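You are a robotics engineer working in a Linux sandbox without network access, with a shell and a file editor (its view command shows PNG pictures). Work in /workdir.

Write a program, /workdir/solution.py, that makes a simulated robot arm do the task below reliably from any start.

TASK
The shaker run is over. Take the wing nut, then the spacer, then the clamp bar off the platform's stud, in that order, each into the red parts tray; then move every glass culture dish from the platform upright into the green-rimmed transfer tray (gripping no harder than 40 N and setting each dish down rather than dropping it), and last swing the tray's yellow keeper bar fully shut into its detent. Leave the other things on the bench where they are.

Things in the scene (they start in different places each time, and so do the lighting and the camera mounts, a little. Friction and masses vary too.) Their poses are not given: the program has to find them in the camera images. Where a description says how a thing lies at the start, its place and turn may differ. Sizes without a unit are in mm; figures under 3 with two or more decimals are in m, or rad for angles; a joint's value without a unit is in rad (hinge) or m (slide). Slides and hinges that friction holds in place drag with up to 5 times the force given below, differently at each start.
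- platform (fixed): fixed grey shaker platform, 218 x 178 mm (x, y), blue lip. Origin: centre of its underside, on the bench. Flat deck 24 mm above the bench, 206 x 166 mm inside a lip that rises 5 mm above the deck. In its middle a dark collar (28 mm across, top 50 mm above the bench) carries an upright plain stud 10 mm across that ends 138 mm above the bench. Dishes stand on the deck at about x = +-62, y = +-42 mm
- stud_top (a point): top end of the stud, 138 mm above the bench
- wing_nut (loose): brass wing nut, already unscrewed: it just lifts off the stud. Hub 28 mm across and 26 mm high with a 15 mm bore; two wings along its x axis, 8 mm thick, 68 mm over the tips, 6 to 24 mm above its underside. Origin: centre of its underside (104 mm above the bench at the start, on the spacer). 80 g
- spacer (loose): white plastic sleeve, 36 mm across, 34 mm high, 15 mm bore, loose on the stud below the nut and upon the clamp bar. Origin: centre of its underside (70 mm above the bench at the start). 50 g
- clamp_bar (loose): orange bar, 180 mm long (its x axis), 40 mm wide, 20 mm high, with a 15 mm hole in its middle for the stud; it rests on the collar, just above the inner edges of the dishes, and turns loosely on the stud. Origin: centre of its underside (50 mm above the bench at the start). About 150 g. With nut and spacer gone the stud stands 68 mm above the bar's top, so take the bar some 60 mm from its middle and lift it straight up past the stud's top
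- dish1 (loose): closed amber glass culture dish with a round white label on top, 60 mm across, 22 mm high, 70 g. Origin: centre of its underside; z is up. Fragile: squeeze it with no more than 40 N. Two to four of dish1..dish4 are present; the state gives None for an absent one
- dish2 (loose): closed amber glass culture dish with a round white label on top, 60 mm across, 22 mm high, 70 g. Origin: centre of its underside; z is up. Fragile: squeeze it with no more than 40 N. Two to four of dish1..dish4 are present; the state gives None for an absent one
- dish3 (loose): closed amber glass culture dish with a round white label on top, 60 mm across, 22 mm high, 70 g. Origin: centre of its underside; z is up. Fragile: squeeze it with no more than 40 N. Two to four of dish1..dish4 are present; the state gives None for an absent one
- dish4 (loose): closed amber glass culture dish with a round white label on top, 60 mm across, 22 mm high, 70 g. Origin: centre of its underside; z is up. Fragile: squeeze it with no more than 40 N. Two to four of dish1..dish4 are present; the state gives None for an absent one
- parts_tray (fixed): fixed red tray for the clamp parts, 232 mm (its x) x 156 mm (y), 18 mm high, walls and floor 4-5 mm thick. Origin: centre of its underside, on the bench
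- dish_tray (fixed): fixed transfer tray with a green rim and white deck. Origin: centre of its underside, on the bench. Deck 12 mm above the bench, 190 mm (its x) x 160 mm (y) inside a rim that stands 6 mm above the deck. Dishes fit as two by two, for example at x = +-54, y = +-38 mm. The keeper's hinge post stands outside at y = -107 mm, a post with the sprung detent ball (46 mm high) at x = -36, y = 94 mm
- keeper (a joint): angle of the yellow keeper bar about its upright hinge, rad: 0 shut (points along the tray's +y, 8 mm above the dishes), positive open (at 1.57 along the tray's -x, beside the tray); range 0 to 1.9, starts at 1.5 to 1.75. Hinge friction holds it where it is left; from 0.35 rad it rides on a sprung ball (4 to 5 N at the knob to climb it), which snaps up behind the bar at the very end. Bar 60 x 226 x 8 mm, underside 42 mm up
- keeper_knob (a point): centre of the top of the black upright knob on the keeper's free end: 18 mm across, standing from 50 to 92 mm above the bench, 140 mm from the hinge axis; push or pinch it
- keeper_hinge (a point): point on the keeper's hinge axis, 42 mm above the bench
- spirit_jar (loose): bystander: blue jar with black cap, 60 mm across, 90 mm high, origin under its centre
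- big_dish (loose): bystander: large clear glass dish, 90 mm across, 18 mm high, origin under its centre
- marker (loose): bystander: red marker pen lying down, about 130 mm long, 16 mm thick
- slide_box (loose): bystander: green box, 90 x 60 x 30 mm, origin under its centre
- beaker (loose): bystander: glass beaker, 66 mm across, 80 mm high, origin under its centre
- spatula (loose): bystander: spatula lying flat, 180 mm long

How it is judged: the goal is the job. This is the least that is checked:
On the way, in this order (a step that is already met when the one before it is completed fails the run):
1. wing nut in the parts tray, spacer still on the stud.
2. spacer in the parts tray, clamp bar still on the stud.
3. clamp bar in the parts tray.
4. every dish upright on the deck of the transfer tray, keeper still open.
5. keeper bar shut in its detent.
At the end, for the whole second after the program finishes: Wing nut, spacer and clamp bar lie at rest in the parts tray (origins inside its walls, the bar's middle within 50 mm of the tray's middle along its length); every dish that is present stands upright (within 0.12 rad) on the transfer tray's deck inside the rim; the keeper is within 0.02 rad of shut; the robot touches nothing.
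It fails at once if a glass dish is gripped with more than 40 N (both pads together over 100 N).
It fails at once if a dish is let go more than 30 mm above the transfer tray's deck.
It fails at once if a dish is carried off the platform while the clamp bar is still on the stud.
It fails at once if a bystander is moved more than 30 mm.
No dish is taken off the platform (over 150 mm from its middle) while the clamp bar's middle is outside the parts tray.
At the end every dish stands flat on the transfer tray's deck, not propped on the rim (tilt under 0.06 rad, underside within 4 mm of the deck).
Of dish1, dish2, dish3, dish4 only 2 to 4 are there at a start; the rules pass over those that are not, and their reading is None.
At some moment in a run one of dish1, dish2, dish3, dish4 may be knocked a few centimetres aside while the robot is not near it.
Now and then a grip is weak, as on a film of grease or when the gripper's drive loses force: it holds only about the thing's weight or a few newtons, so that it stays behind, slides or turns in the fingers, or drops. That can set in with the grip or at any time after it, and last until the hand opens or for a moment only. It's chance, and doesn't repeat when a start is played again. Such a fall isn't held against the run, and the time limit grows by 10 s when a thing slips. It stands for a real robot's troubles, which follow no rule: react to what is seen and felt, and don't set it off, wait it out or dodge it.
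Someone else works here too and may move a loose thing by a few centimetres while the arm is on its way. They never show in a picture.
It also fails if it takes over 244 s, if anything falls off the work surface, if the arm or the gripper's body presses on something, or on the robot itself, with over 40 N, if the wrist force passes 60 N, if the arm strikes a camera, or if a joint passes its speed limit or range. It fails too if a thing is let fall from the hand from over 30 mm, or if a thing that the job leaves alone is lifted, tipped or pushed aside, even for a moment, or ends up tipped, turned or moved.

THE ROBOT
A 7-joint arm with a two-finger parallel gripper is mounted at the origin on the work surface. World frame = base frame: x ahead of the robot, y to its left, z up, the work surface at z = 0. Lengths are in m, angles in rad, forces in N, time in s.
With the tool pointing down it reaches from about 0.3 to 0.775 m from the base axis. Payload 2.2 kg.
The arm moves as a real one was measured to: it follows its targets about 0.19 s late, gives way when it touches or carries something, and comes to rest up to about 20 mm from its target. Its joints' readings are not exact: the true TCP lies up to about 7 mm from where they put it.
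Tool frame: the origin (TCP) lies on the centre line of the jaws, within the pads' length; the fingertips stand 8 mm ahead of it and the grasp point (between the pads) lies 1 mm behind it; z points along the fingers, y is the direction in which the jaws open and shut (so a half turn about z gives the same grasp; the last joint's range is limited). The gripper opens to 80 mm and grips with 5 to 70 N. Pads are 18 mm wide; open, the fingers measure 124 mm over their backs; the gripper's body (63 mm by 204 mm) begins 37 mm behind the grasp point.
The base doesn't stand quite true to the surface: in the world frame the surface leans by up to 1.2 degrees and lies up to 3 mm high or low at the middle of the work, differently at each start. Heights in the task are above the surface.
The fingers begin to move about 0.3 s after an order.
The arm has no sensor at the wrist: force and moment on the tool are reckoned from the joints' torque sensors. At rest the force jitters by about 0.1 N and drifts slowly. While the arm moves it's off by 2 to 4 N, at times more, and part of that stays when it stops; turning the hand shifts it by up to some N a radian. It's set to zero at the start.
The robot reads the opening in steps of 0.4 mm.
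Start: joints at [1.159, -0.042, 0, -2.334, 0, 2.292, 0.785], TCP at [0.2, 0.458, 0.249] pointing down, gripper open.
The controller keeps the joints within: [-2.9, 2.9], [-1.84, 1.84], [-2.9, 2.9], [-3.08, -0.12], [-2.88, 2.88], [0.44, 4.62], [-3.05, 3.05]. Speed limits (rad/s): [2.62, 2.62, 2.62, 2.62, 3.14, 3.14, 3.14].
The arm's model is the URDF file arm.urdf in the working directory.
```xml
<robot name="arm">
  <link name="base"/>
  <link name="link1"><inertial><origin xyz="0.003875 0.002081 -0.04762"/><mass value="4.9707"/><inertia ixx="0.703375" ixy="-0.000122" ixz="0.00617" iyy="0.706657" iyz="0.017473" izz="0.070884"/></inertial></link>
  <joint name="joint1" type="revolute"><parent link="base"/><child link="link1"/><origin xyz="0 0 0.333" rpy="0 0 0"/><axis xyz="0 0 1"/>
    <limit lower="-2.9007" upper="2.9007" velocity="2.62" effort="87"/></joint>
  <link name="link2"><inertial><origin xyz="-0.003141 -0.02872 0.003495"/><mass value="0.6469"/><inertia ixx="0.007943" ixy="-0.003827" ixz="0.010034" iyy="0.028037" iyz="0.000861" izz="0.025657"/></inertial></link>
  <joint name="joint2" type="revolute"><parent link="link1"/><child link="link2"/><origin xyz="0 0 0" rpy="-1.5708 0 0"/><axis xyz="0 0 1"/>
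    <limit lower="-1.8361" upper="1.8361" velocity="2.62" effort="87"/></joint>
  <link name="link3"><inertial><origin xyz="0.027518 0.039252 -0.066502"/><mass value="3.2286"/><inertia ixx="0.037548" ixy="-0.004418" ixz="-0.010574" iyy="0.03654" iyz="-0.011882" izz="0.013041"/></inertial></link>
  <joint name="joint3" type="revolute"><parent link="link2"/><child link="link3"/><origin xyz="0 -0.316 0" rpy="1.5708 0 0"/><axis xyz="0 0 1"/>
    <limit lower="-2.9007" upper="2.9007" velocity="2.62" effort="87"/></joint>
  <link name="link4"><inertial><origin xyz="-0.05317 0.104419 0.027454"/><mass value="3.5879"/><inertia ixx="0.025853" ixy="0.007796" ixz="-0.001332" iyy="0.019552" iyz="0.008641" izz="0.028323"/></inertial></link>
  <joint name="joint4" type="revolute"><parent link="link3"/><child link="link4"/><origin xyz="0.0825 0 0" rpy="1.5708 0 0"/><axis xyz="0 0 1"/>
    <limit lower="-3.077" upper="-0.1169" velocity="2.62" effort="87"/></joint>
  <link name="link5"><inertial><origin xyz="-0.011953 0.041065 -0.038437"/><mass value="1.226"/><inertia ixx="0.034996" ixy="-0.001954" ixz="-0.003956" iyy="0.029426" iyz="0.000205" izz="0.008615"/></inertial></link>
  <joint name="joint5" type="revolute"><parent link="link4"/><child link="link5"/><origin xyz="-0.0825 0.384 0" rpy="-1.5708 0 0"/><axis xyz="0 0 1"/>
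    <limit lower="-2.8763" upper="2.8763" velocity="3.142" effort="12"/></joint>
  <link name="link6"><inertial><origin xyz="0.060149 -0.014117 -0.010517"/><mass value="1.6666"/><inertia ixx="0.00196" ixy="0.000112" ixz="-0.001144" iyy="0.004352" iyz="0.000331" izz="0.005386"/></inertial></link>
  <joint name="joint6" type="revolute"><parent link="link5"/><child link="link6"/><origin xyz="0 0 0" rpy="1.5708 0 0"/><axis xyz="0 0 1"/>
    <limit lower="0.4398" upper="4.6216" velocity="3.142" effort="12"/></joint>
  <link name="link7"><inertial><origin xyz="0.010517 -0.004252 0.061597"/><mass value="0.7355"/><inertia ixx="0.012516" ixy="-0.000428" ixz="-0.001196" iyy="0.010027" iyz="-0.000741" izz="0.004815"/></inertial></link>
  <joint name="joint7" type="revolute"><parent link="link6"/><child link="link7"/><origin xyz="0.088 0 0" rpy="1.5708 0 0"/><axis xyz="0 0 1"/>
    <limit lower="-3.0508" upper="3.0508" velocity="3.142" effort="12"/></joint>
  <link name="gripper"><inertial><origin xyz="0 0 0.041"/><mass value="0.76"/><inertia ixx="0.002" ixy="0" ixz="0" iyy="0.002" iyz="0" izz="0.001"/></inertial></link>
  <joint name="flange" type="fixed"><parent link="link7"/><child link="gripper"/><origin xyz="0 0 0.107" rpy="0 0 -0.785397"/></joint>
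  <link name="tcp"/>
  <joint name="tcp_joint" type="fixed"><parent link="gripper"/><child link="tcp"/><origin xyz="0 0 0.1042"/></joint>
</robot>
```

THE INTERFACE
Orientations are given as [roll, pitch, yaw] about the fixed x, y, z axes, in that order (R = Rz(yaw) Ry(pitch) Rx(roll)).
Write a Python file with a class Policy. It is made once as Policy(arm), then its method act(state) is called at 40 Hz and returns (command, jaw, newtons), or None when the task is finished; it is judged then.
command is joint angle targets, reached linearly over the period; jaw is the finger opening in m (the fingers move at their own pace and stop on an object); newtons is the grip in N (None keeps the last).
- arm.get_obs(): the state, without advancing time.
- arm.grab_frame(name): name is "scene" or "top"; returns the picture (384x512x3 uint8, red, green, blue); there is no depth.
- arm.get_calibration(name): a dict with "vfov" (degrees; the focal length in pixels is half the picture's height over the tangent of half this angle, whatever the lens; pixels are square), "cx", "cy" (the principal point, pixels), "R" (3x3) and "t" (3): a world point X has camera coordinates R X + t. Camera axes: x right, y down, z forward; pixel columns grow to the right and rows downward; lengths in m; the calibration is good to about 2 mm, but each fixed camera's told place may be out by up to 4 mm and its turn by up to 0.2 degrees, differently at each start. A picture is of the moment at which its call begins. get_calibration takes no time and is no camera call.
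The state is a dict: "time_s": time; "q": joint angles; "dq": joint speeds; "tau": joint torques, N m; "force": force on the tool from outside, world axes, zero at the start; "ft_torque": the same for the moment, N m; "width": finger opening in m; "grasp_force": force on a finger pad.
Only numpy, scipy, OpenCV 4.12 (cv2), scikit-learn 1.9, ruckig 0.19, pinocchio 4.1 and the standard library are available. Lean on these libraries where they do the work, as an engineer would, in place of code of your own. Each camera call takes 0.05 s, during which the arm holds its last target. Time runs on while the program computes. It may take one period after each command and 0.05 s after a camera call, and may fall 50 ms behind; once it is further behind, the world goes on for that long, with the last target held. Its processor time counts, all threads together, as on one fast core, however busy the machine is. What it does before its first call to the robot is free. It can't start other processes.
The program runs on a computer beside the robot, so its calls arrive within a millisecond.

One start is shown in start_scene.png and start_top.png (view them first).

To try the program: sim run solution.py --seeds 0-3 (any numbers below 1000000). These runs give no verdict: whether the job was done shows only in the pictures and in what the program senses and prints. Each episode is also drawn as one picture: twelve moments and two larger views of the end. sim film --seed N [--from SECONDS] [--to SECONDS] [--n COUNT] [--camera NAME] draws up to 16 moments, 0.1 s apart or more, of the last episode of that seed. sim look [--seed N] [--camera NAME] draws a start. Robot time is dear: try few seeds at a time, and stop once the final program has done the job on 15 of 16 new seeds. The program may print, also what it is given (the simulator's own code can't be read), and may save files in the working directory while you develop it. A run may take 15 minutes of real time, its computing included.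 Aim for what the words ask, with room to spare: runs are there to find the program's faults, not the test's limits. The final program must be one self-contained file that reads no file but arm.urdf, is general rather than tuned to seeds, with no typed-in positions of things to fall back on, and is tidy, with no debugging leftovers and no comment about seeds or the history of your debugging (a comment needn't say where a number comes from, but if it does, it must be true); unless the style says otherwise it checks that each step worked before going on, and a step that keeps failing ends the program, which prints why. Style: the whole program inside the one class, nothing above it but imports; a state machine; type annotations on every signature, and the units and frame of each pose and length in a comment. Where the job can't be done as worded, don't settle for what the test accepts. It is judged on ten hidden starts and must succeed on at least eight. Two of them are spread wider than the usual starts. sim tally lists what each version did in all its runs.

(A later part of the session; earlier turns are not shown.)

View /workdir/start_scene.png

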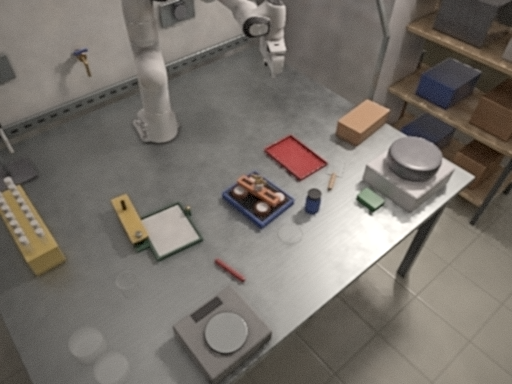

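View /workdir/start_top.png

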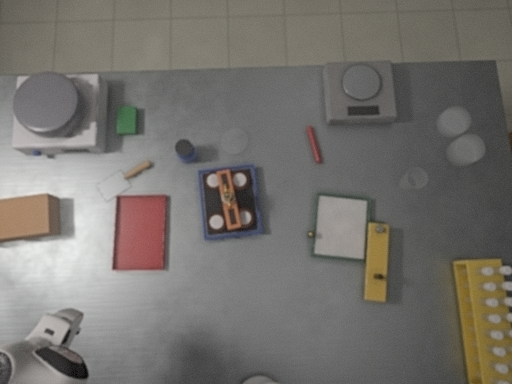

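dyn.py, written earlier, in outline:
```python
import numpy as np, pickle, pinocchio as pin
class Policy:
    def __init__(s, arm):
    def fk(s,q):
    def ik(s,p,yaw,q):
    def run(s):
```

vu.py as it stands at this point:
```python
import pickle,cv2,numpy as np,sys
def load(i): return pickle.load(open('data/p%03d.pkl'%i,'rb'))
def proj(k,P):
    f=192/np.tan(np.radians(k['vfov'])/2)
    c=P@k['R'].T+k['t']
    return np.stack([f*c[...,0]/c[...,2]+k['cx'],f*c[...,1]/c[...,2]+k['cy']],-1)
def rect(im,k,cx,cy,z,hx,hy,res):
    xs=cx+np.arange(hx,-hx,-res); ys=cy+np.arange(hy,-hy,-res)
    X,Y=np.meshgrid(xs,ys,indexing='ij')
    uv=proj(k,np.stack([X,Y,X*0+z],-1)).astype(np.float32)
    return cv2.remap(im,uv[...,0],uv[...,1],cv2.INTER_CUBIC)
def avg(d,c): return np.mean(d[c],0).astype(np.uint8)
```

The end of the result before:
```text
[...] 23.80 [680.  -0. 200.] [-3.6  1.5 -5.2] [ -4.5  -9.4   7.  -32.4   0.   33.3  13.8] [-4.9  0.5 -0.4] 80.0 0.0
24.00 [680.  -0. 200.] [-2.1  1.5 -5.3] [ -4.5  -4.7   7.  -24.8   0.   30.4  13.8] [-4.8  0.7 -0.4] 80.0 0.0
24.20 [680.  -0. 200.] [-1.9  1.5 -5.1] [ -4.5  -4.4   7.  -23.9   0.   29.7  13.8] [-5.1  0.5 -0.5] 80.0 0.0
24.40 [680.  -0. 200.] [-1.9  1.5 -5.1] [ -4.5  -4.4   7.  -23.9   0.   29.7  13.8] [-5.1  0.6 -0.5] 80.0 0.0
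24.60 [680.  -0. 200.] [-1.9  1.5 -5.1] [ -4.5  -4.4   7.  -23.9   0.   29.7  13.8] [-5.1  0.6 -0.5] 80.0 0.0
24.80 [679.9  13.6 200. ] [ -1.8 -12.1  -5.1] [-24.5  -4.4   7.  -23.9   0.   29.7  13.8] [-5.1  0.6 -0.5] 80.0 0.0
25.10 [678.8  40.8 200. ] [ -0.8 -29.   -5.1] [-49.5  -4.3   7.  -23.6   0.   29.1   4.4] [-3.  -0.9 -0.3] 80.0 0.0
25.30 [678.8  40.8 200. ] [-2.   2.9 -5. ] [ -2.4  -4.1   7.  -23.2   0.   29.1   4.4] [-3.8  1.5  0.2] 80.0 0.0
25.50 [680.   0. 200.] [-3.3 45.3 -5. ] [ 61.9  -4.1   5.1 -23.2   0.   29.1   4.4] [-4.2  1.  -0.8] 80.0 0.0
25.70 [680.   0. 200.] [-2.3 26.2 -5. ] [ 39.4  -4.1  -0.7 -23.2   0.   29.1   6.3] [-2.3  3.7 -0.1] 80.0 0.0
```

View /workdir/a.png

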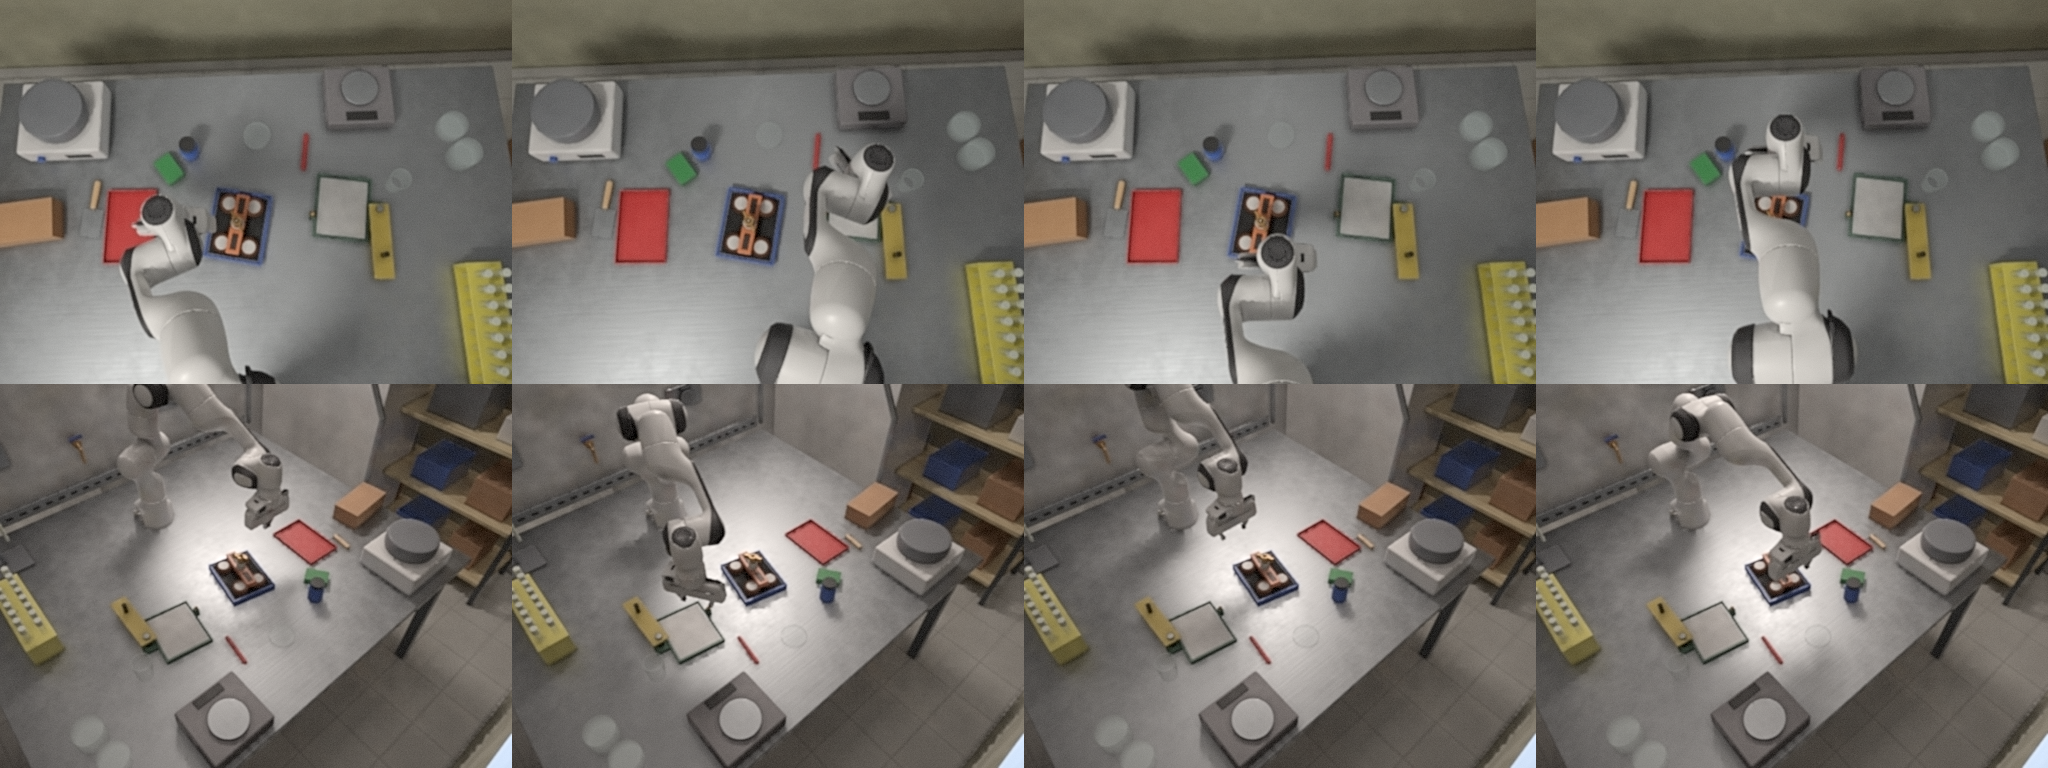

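```bash
cd /workdir; cat > ident.py <<'E'
import pickle,numpy as np,pinocchio as pin
from dyn import Policy
np.set_printoptions(precision=2,suppress=True,linewidth=200)
P=Policy(None); L,ims=pickle.load(open('data/dyn.pkl','rb'))
q=np.array([l['q'] for l in L]);c=np.array([l['cmd'] for l in L]);dq=np.array([l['dq'] for l in L]);t=np.array([l['time_s'] for l in L])
n0=len(L)-7*48
for k in range(7):
    s=n0+48*k; print(k,(q[s:s+24,k]-q[s,k])*1e3)
Kq=np.diag([40,30,50,25,35,25,10.]);Kx=np.diag([750,750,750,15,15,15.]);Dq=np.diag([4,6,5,5,3,2,1.]);Dx=np.diag([37,37,37,2,2,2.])
ddq=np.gradient(dq,t,axis=0)
for dl in (1,2,3):
  A=[];
  for i in range(5,len(L)-1):
    J=pin.computeFrameJacobian(P.m,P.d,q[i],P.m.getFrameId('gripper'),pin.LOCAL_WORLD_ALIGNED)
    e=c[i-dl]-q[i]; M=pin.crba(P.m,P.d,q[i]); M=np.triu(M)+np.triu(M,1).T
    A.append(np.stack([(Kq+J.T@Kx@J)@e,(Dq+J.T@Dx@J)@dq[i],M@ddq[i],dq[i],np.sign(dq[i]),np.ones(7),e]))
  A=np.array(A); print('delay',dl)
  for k in range(7):
    m=abs(A[:,3,k])>0.03
    if m.sum()<10: continue
    X=A[m][:,1:6,k];y=A[m][:,0,k];w=np.linalg.lstsq(X,y,rcond=None)[0]
    X2=A[m][:,2:6,k];y2=A[m][:,6,k];w2=np.linalg.lstsq(X2,y2,rcond=None)[0]
    print(k,m.sum(),w,'%.3f'%(np.std(y-X@w)/np.std(y)),'| diag',w2*1e3,'%.3f'%(np.std(y2-X2@w2)/np.std(y2)))
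E
python ident.py
```

```text
0 [ 0.   -0.    0.   -0.    0.46  1.76  4.65  9.12 15.09 21.96 29.21 36.4  43.17 49.28 54.53 58.84 62.17 64.55 66.04 66.75 66.85 66.79 66.73 66.61]
1 [ 0.    0.   -0.   -0.    0.46  1.69  4.3   8.4  13.97 20.49 27.38 34.28 40.85 46.89 52.27 56.91 60.77 63.85 66.16 67.76 68.7  69.09 69.11 69.11]
2 [ 0.    0.    0.    0.    0.6   2.6   6.93 13.24 20.72 28.62 35.76 41.66 46.23 49.61 51.98 53.58 54.59 55.21 55.57 55.67 55.67 55.67 55.67 55.67]
3 [ 0.   -0.   -0.    0.    0.2   1.42  4.33  9.03 15.04 21.53 27.8  33.42 38.21 42.1  45.13 47.41 49.06 50.2  50.93 51.15 51.15 51.15 51.15 51.15]
4 [ 0.    0.    0.   -0.   -0.    0.98  5.14 11.71 18.   23.12 27.08 30.02 32.19 33.8  34.98 35.84 36.46 36.93 37.26 37.5  37.69 37.82 37.92 37.98]
5 [ 0.    0.   -0.   -0.    0.03  1.49  6.24 13.09 19.78 25.18 29.28 32.33 34.59 36.21 37.35 38.17 38.78 39.2  39.5  39.73 39.89 40.   40.09 40.15]
6 [ 0.   -0.   -0.   -0.    0.    0.96  4.9  10.77 16.18 20.63 24.2  27.03 29.29 31.09 32.51 33.64 34.54 35.26 35.83 36.28 36.63 36.92 37.14 37.33]
delay 1
0 230 [ 2.3   2.5   4.32  0.93 -0.67] 0.108 | diag [  6.99 168.73   4.58  -2.51] 0.117
1 394 [ 2.26  2.14 -6.05  2.23 -3.39] 0.174 | diag [ 10.25 239.51   9.82 -14.33] 0.197
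2 27 [0.71 2.06 2.81 5.54 0.35] 0.154 | diag [ 3.47 79.66  9.79  5.76] 0.359
3 376 [2.   2.35 0.71 1.62 1.64] 0.181 | diag [ 11.96 249.09   9.45  -5.34] 0.203
4 19 [-59.2    6.27 303.23   1.09   0.24] 0.056 | diag [125.04  87.24  20.93   5.06] 0.080
5 272 [ 2.71  1.76 -4.75  0.72  0.32] 0.299 | diag [-58.73 191.36  25.36  -4.41] 0.173
6 293 [ 1.55 28.8   0.26  0.23  0.  ] 0.066 | diag [570.67 203.29  10.98   4.13] 0.104
delay 2
0 230 [ 2.15  2.22  0.83  0.91 -0.58] 0.075 | diag [  6.05 146.55   4.48  -1.98] 0.089
1 394 [ 2.18  2.03 -5.97  2.03 -3.34] 0.138 | diag [  9.1  218.61   9.82 -14.51] 0.176
2 27 [0.71 2.06 2.81 5.54 0.35] 0.154 | diag [ 3.47 79.66  9.79  5.76] 0.359
3 376 [ 1.96  2.23 -0.4   1.43  1.55] 0.148 | diag [ 10.01 226.36   9.51  -5.32] 0.183
4 19 [-59.2    6.27 303.23   1.09   0.24] 0.056 | diag [125.04  87.24  20.93   5.06] 0.080
5 272 [ 2.52  1.81 -4.13  0.71  0.31] 0.280 | diag [-48.52 173.69  24.78  -4.35] 0.161
6 293 [ 1.35 19.01  0.23  0.27  0.  ] 0.048 | diag [268.55 177.9   11.94   3.89] 0.090
delay 3
0 230 [ 1.99  1.97 -2.78  0.97 -0.49] 0.049 | diag [  5.22 123.44   4.66  -1.53] 0.064
1 394 [ 2.09  1.94 -5.84  1.84 -3.29] 0.109 | diag [  8.02 197.03   9.84 -14.67] 0.157
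2 27 [1.07 1.99 0.98 4.08 0.17] 0.092 | diag [ 3.2  90.6   7.45  4.77] 0.319
3 376 [ 1.91  2.12 -1.57  1.24  1.47] 0.103 | diag [  8.24 203.04   9.59  -5.27] 0.164
4 19 [-59.2    6.27 303.23   1.09   0.24] 0.056 | diag [125.04  87.24  20.93   5.06] 0.080
5 272 [ 2.33  1.71 -3.44  0.69  0.31] 0.235 | diag [-38.75 154.7   24.3   -4.31] 0.152
6 293 [ 1.15 10.25  0.2   0.3   0.  ] 0.029 | diag [ -0.19 151.91  13.03   3.67] 0.078
```

```bash
cd /workdir; cat > ident2.py <<'E'
import pickle,numpy as np,pinocchio as pin
from dyn import Policy
from scipy.optimize import least_squares
np.set_printoptions(precision=2,suppress=True,linewidth=200)
P=Policy(None); L,ims=pickle.load(open('data/dyn.pkl','rb'))
q=np.array([l['q'] for l in L]);c=np.array([l['cmd'] for l in L]);dq=np.array([l['dq'] for l in L]);t=np.array([l['time_s'] for l in L])
tau=np.array([l['tau'] for l in L])
Kq=np.diag([40,30,50,25,35,25,10.]);Kx=np.diag([750,750,750,15,15,15.]);Dq=np.diag([4,6,5,5,3,2,1.]);Dx=np.diag([37,37,37,2,2,2.])
from scipy.signal import savgol_filter as sg
ddq=sg(dq,5,2,deriv=1,delta=.025,axis=0)
G=P.m.getFrameId('gripper')
Js=np.array([pin.computeFrameJacobian(P.m,P.d,x,G,pin.LOCAL_WORLD_ALIGNED) for x in q])
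T=np.array([pin.rnea(P.m,P.d,q[i],dq[i],ddq[i]).copy()-pin.computeGeneralizedGravity(P.m,P.d,q[i]) for i in range(len(q))])
m=abs(dq)>0.025
def res(p,pr=False):
    dl=p[0]
    e=np.stack([np.interp(t-dl,t,c[:,k]) for k in range(7)],1)-q
    kq=p[1:8];kx=np.repeat(p[8:10],3);dq_=p[10:17];dx=np.repeat(p[17:19],3);f=p[19:26];b=p[26:33]
    F=kx*np.einsum('nij,nj->ni',Js,e)-dx*np.einsum('nij,nj->ni',Js,dq)
    r=kq*e-dq_*dq+np.einsum('nij,ni->nj',Js,F)-f*np.sign(dq)-b-T-p[33]*ddq
    if pr: print([np.std(r[m[:,k],k]).round(2) for k in range(7)])
    return np.r_[r[m],0.3*(p-p0)/np.maximum(abs(p0),.5)]
p0=np.r_[.08,np.diag(Kq),750,15,np.diag(Dq),37,2,[.8]*4,[.5]*3,[0]*7,.1]
r=least_squares(res,p0,loss='soft_l1',f_scale=.2);p=r.x
print(p[0],p[1:8],p[8:10],p[10:17],p[17:19],p[19:26],p[26:33],p[33],sep='\n');res(p,True)
g=np.array([pin.computeGeneralizedGravity(P.m,P.d,x).copy() for x in q])
for i in range(100,1000,80): print(tau[i]-g[i], L[i]['force'],L[i]['ft_torque'])
E
python ident2.py
```

```text
0.10640323578336852
[49.47 19.73 21.26 20.56 18.21 17.71 11.3 ]
[378.72  18.43]
[4.41 4.63 1.52 4.01 1.59 1.41 1.1 ]
[33.93  2.28]
[0.73 0.8  0.86 0.55 0.6  0.6  0.38]
[ 0.01 -1.77 -0.07  0.87  0.08  0.2  -0.01]
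-0.01662445253315676
[np.float64(0.36), np.float64(0.19), np.float64(0.39), np.float64(0.18), np.float64(0.05), np.float64(0.04), np.float64(0.04)]
[-1.8  -1.29 -1.29  3.7  -0.04  0.21  0.26] [-5.88  0.74 -0.64] [ 0.03  0.2  -0.07]
[-1.38 -0.83 -0.85  1.85  0.04  1.42  0.22] [-5.34  0.21  0.64] [ 0.    0.07 -0.1 ]
[-1.9   0.65 -1.25  1.36  0.15  1.    0.25] [-4.65  0.66  2.58] [-0.02 -0.1  -0.06]
[-1.01  0.01 -0.57  2.85  0.04  1.14  0.16] [-5.9   0.24  1.59] [-0.02  0.01 -0.12]
[-0.02 -2.49  0.04  3.03 -0.23  0.36 -0.48] [-3.8  -0.14  0.11] [ 0.    0.09 -0.09]
[ 1.26 -2.7   1.29  1.85 -0.13 -0.54 -0.39] [ 0.14 -0.91 -0.58] [-0.08  0.05 -0.07]
[ 0.92 -1.71  1.22  3.85 -0.15  0.51 -0.22] [-7.22  3.03 -0.02] [ 0.02  0.17 -0.49]
[-0.3  -2.72  0.26  3.56 -0.14  1.99 -0.15] [-7.41  4.62  0.35] [ 0.03  0.14 -0.48]
[ 0.22 -2.67  0.26  1.97 -0.11  1.44 -0.43] [-4.82  1.18  0.53] [ 0.01  0.05 -0.2 ]
[ 0.68 -1.81  0.14  3.6  -0.27  1.58 -0.5 ] [-4.48 -0.78 -1.04] [ 0.    0.18 -0.16]
[-0.11 -0.58 -0.61  2.52 -0.23 -0.14 -0.42] [-5.11  0.46  1.02] [-0.01  0.04 -0.1 ]
[-1.83 -1.62 -1.89  3.34 -0.16  0.08 -0.07] [-4.41  0.73 -0.69] [ 0.1   0.19 -0.08]
```

```bash
cd /workdir; cat > plant.py <<'E'
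import pickle,numpy as np,pinocchio as pin
from dyn import Policy
np.set_printoptions(precision=1,suppress=True,linewidth=200)
P=Policy(None);G=P.m.getFrameId('gripper')
p0=np.r_[.08,[49,20,21,20.5,18,17.7,11.3],380,18,[4.4,4.6,1.5,4,1.6,1.4,1.1],34,2.3,[.73,.8,.86,.55,.6,.6,.38],[0,-1.77,0,.87,0.08,.2,0],.02]
class Plant:
    def __init__(s,q,p): s.q=q.copy();s.v=q*0;s.p=p;s.ts=[-1,0.];s.cs=[q.copy(),q.copy()];s.t=0
    def step(s,c,dt=.025):
        p=s.p; s.ts.append(s.t+.025);s.cs.append(c.copy()); s.ts=s.ts[-12:];s.cs=s.cs[-12:]
        J=pin.computeFrameJacobian(P.m,P.d,s.q,G,pin.LOCAL_WORLD_ALIGNED)
        K=np.diag(p[1:8])+J.T@(np.repeat(p[8:10],3)[:,None]*J);D=np.diag(p[10:17])+J.T@(np.repeat(p[17:19],3)[:,None]*J)
        M=pin.crba(P.m,P.d,s.q);M=np.triu(M)+np.triu(M,1).T+abs(p[33])*np.eye(7)
        h=.0125;A=M+h*D+h*h*K;C=np.array(s.cs);dA=np.diag(A)
        for _ in range(int(round(dt/h))):
            s.t+=h; x=np.interp(s.t-p[0],s.ts,np.arange(len(s.ts)));i=min(int(x),len(C)-2);cc=C[i]+(x-i)*(C[i+1]-C[i])
            b=M@s.v+h*(K@(cc-s.q)-p[26:33]);v=s.v.copy();f=h*p[19:26]
            for it in range(6):
                for k in range(7):
                    r=b[k]-A[k]@v+dA[k]*v[k]; v[k]=(r-f[k] if r>f[k] else r+f[k] if r<-f[k] else 0)/dA[k]
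            s.v=v;s.q=s.q+h*v
        return s.q
if __name__=='__main__':
    L,ims=pickle.load(open('data/dyn.pkl','rb'))
    q=np.array([l['q'] for l in L]);c=np.array([l['cmd'] for l in L]);t=np.array([l['time_s'] for l in L])
    def res(p):
        pl=Plant(q[0],p);o=[]
        for i in range(len(q)-1): o.append(pl.step(c[i],t[i+1]-t[i])-q[i+1])
        return np.r_[np.array(o)[::2].ravel()*1e3,10*(p-p0)/np.maximum(abs(p0),.5)]
    from scipy.optimize import least_squares
    print(np.std(res(p0)[:-34].reshape(-1,7),0))
    r=least_squares(res,p0,x_scale=np.maximum(abs(p0),.1),diff_step=None,max_nfev=8);p=r.x
    np.set_printoptions(precision=2)
    print(p[0],p[1:8],p[8:10],p[10:17],p[17:19],p[19:26],p[26:33],p[33],sep='\n');print(np.std(r.fun[:-34].reshape(-1,7),0));np.save('data/p.npy',p)
E
time OMP_NUM_THREADS=1 python plant.py
```

```text
[4.  2.  5.1 1.9 0.2 1.6 1.3]
0.07250737417716399
[46.49 27.   26.85 18.12 19.1  21.07  9.92]
[347.72  17.04]
[5.33 5.46 4.55 4.11 1.46 1.56 1.04]
[31.35  2.26]
[0.72 0.92 0.7  0.56 0.64 0.68 0.34]
[-0.01 -1.72 -0.07  0.68  0.09  0.12  0.  ]
0.055357047154125996
[1.61 1.53 1.3  1.41 0.06 0.79 0.97]

real	0m54.910s
user	0m54.775s
sys	0m0.072s
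```

```bash
cd /workdir; cat > tune.py <<'E'
from plant import *
from collections import deque
from multiprocessing import Pool
pf=np.load('data/p.npy')
KQ=np.array([46,27,27,18,19,21,10.]);KX=np.repeat([350,17.],3);FR=np.array([.72,.9,.7,.56,.64,.68,.34])
DQ=np.array([5.3,5.5,4.5,4.1,1.5,1.6,1.0]);DX=np.repeat([31,2.3],3)
q0=P.ik(np.array([.5,.2,.25]),0,np.array([0.4,0,0,-2.3,0,2.3,.8]))
segs=[((.5,.2,.15,0),1.2),((.5,.2,.05,0),2),((.505,.2,.05,0),.4),((.505,.204,.05,0),.4),((.505,.204,.17,0),1.5),((.6,-.25,.17,-1),1.8),((.6,-.25,.05,-1),1.5),((.6,-.25,.15,-1),1),((.4,0,.15,0),1.3),((.4,0,.04,0),1.5)]
refs=[];x=np.array([.5,.2,.25,0]);q=q0;tags=[]
for k,(tg,dur) in enumerate(segs):
    n=int(dur*40);x0=x;tg=np.array(tg)
    for i in range(n+32):
        u=min(1,(i+1)/n); u=u**3*(10-15*u+6*u*u); x=x0+(tg-x0)*u;q=P.ik(x[:3],x[3],q);refs.append((q,x));tags.append((k,i-n))
def run(par,seed):
    kp,ki,ff,lam,v0,lag=par;lag=int(lag)
    rng=np.random.default_rng(seed);p=pf.copy()
    if seed: p[19:26]*=rng.uniform(.6,1.4,7);p[26:33]+=rng.normal(0,.4,7)*[1,1,1,1,.3,.3,.1];p[1:10]*=rng.uniform(.85,1.15)
    pl=Plant(q0,p);H=deque([q0]*12,12);I=np.zeros(7);qm=q0
    for _ in range(40): qm=pl.step(q0)
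    fin=[];lat=[];fin2=[]
    for (qr,x),(k,i) in zip(refs,tags):
        H.append(qr);v=(H[-1]-H[-2])/.025;a=(H[-1]-2*H[-2]+H[-3])/.025**2
        J=pin.computeFrameJacobian(P.m,P.d,qr,G,pin.LOCAL_WORLD_ALIGNED)
        K=np.diag(KQ)+J.T@(KX[:,None]*J);D=np.diag(DQ)+J.T@(DX[:,None]*J)
        M=pin.crba(P.m,P.d,qr);M=np.triu(M)+np.triu(M,1).T
        e=H[-1-lag]-qm
        I+=ki*.025*np.clip(e,-.01,.01)
        u=qr+I+kp*e+np.linalg.solve(K,ff*FR*np.tanh((v+lam*e)/v0)+D@v+M@a)
        qm=pl.step(u);pe=P.fk(qm).translation-x[:3]
        if k and i==12: fin.append(np.linalg.norm(pe))
        if k and i==31: fin2.append(np.linalg.norm(pe))
        if k in(1,4,6,7,9): lat.append(np.linalg.norm(pe[:2]))
    return np.array([np.mean(fin),np.max(fin),np.mean(fin2),np.max(fin2),np.mean(lat),np.max(lat)])*1e3
def ev(par): return par,np.mean([run(par,s) for s in range(4)],0)
if __name__=='__main__':
    import itertools
    R=Pool(4).map(ev,list(itertools.product((0,.4,.8),(1,2.5),(.6,.85),(2,6),(.01,.025),(4,5))))
    np.set_printoptions(precision=2)
    R.sort(key=lambda r:r[1].sum())
    for r in R[:20]+R[-3:]: print(*r)
E
time OMP_NUM_THREADS=1 python tune.py
```

```text
(0.8, 2.5, 0.85, 6, 0.01, 4) [0.68 1.45 0.53 0.96 0.48 2.08]
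(0.4, 2.5, 0.85, 6, 0.01, 4) [0.77 1.94 0.52 0.87 0.54 2.18]
(0.8, 1, 0.85, 6, 0.01, 4) [0.88 1.77 0.79 1.43 0.64 2.01]
(0.8, 2.5, 0.85, 2, 0.01, 4) [0.92 1.78 0.73 1.4  0.54 2.15]
(0.8, 2.5, 0.85, 6, 0.01, 5) [1.02 2.04 0.72 1.16 0.56 2.27]
(0.8, 2.5, 0.85, 6, 0.025, 4) [0.93 1.73 0.78 1.44 0.64 2.4 ]
(0.4, 2.5, 0.85, 2, 0.01, 4) [1.02 2.18 0.7  1.24 0.62 2.42]
(0, 2.5, 0.85, 6, 0.01, 4) [1.02 2.83 0.59 0.95 0.59 2.29]
(0.8, 2.5, 0.6, 6, 0.01, 4) [0.78 1.48 0.59 1.23 0.68 3.61]
(0.8, 1, 0.85, 2, 0.01, 4) [1.03 2.   0.96 1.76 0.73 2.17]
(0.8, 1, 0.85, 6, 0.025, 4) [1.1  1.9  1.03 1.68 0.83 2.2 ]
(0.4, 1, 0.85, 6, 0.01, 4) [1.05 2.28 0.89 1.72 0.75 2.22]
(0.4, 2.5, 0.85, 6, 0.025, 4) [1.06 2.19 0.77 1.4  0.73 2.8 ]
(0.8, 2.5, 0.6, 2, 0.01, 4) [0.94 1.78 0.75 1.43 0.72 3.66]
(0.4, 2.5, 0.85, 6, 0.01, 5) [1.33 2.87 0.78 1.22 0.61 2.52]
(0.4, 2.5, 0.6, 6, 0.01, 4) [0.94 1.94 0.56 1.08 0.82 4.1 ]
(0, 2.5, 0.85, 2, 0.01, 4) [1.28 3.04 0.79 1.26 0.66 2.56]
(0.8, 2.5, 0.6, 6, 0.025, 4) [0.96 1.69 0.76 1.44 0.8  3.96]
(0.8, 2.5, 0.85, 2, 0.025, 4) [1.22 2.29 0.97 1.88 0.73 2.54]
(0.8, 2.5, 0.85, 6, 0.025, 5) [1.32 2.46 0.98 1.45 0.72 2.69]
(0, 1, 0.6, 2, 0.01, 5) [3.33 6.69 2.36 4.36 1.73 4.67]
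(0, 1, 0.6, 6, 0.025, 5) [3.39 6.64 2.35 4.25 1.88 4.79]
(0, 1, 0.6, 2, 0.025, 5) [3.75 7.18 2.95 5.04 2.03 5.24]

real	0m20.012s
user	1m18.207s
sys	0m0.071s
```

```bash
cd /workdir; python - <<'E'
from vu import *
T=[];F=[]
for i in range(24):
    d=load(i); im=np.mean(d['top'],0).astype(np.float32); k=d['top_cal']
    o=rect(im,k,0.53,0,0.02,0.25,0.55,0.003)
    g=np.median(o.reshape(-1,3),0); 
    b=o[...,2]/g[2]-o[...,0]/g[0]; m=cv2.blur(np.clip(b,0,.3)-0.2*np.clip(o.mean(2)/g.mean(),0.5,1),(65,65)); r,c=np.unravel_index(m.argmax(),m.shape)
    x,y=.78-r*.003,.55-c*.003
    t=rect(im,k,x,y,0.046,0.135,0.12,0.00075)
    print(i,g,round(x,2),round(y,2))
    T.append(np.clip(t,0,255).astype(np.uint8))
cv2.imwrite('a.png',np.vstack([np.hstack(T[i*6:i*6+6]) for i in range(4)])[...,::-1])
E
```

View /workdir/a.png

```text
0 [125.881744 120.272995 118.22779 ] 0.78 0.28
1 [121.57573 119.08462 116.42703] 0.78 0.23
2 [115.94742  108.949165 106.86936 ] 0.59 0.55
3 [117.67551  106.391335 105.10127 ] 0.76 0.34
4 [122.725914 113.34991  113.97689 ] 0.43 0.25
5 [109.106804 101.42482  104.01323 ] 0.62 0.1
6 [122.5262   113.50922  113.777954] 0.5 0.24
7 [106.71969  101.182365  99.294464] 0.58 0.09
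8 [122.26941 117.93008 113.12885] 0.78 0.13
9 [118.90634 114.49436 115.68679] 0.45 0.23
10 [118.59214 114.79891 117.44453] 0.51 0.25
11 [126.87966 121.42186 117.43887] 0.28 0.36
12 [113.08522  111.555466 108.114716] 0.72 -0.03
13 [114.3076   112.240234 108.93585 ] 0.47 0.04
14 [114.73254 108.01143 109.1286 ] 0.44 0.13
15 [113.985054 111.74211  107.220314] 0.29 -0.55
16 [122.72487 117.10124 114.81642] 0.28 0.24
17 [108.63712  100.627075 100.62587 ] 0.28 0.48
18 [112.167244 110.80629  108.78021 ] 0.5 0.07
19 [114.42567 108.15429 105.80409] 0.39 -0.55
20 [118.06447  111.552246 114.73128 ] 0.5 0.13
21 [110.60466 103.64955 100.83594] 0.48 0.22
22 [108.07045  104.26299  106.102104] 0.47 0.08
23 [111.42146  105.90444  108.286224] 0.54 0.26
```

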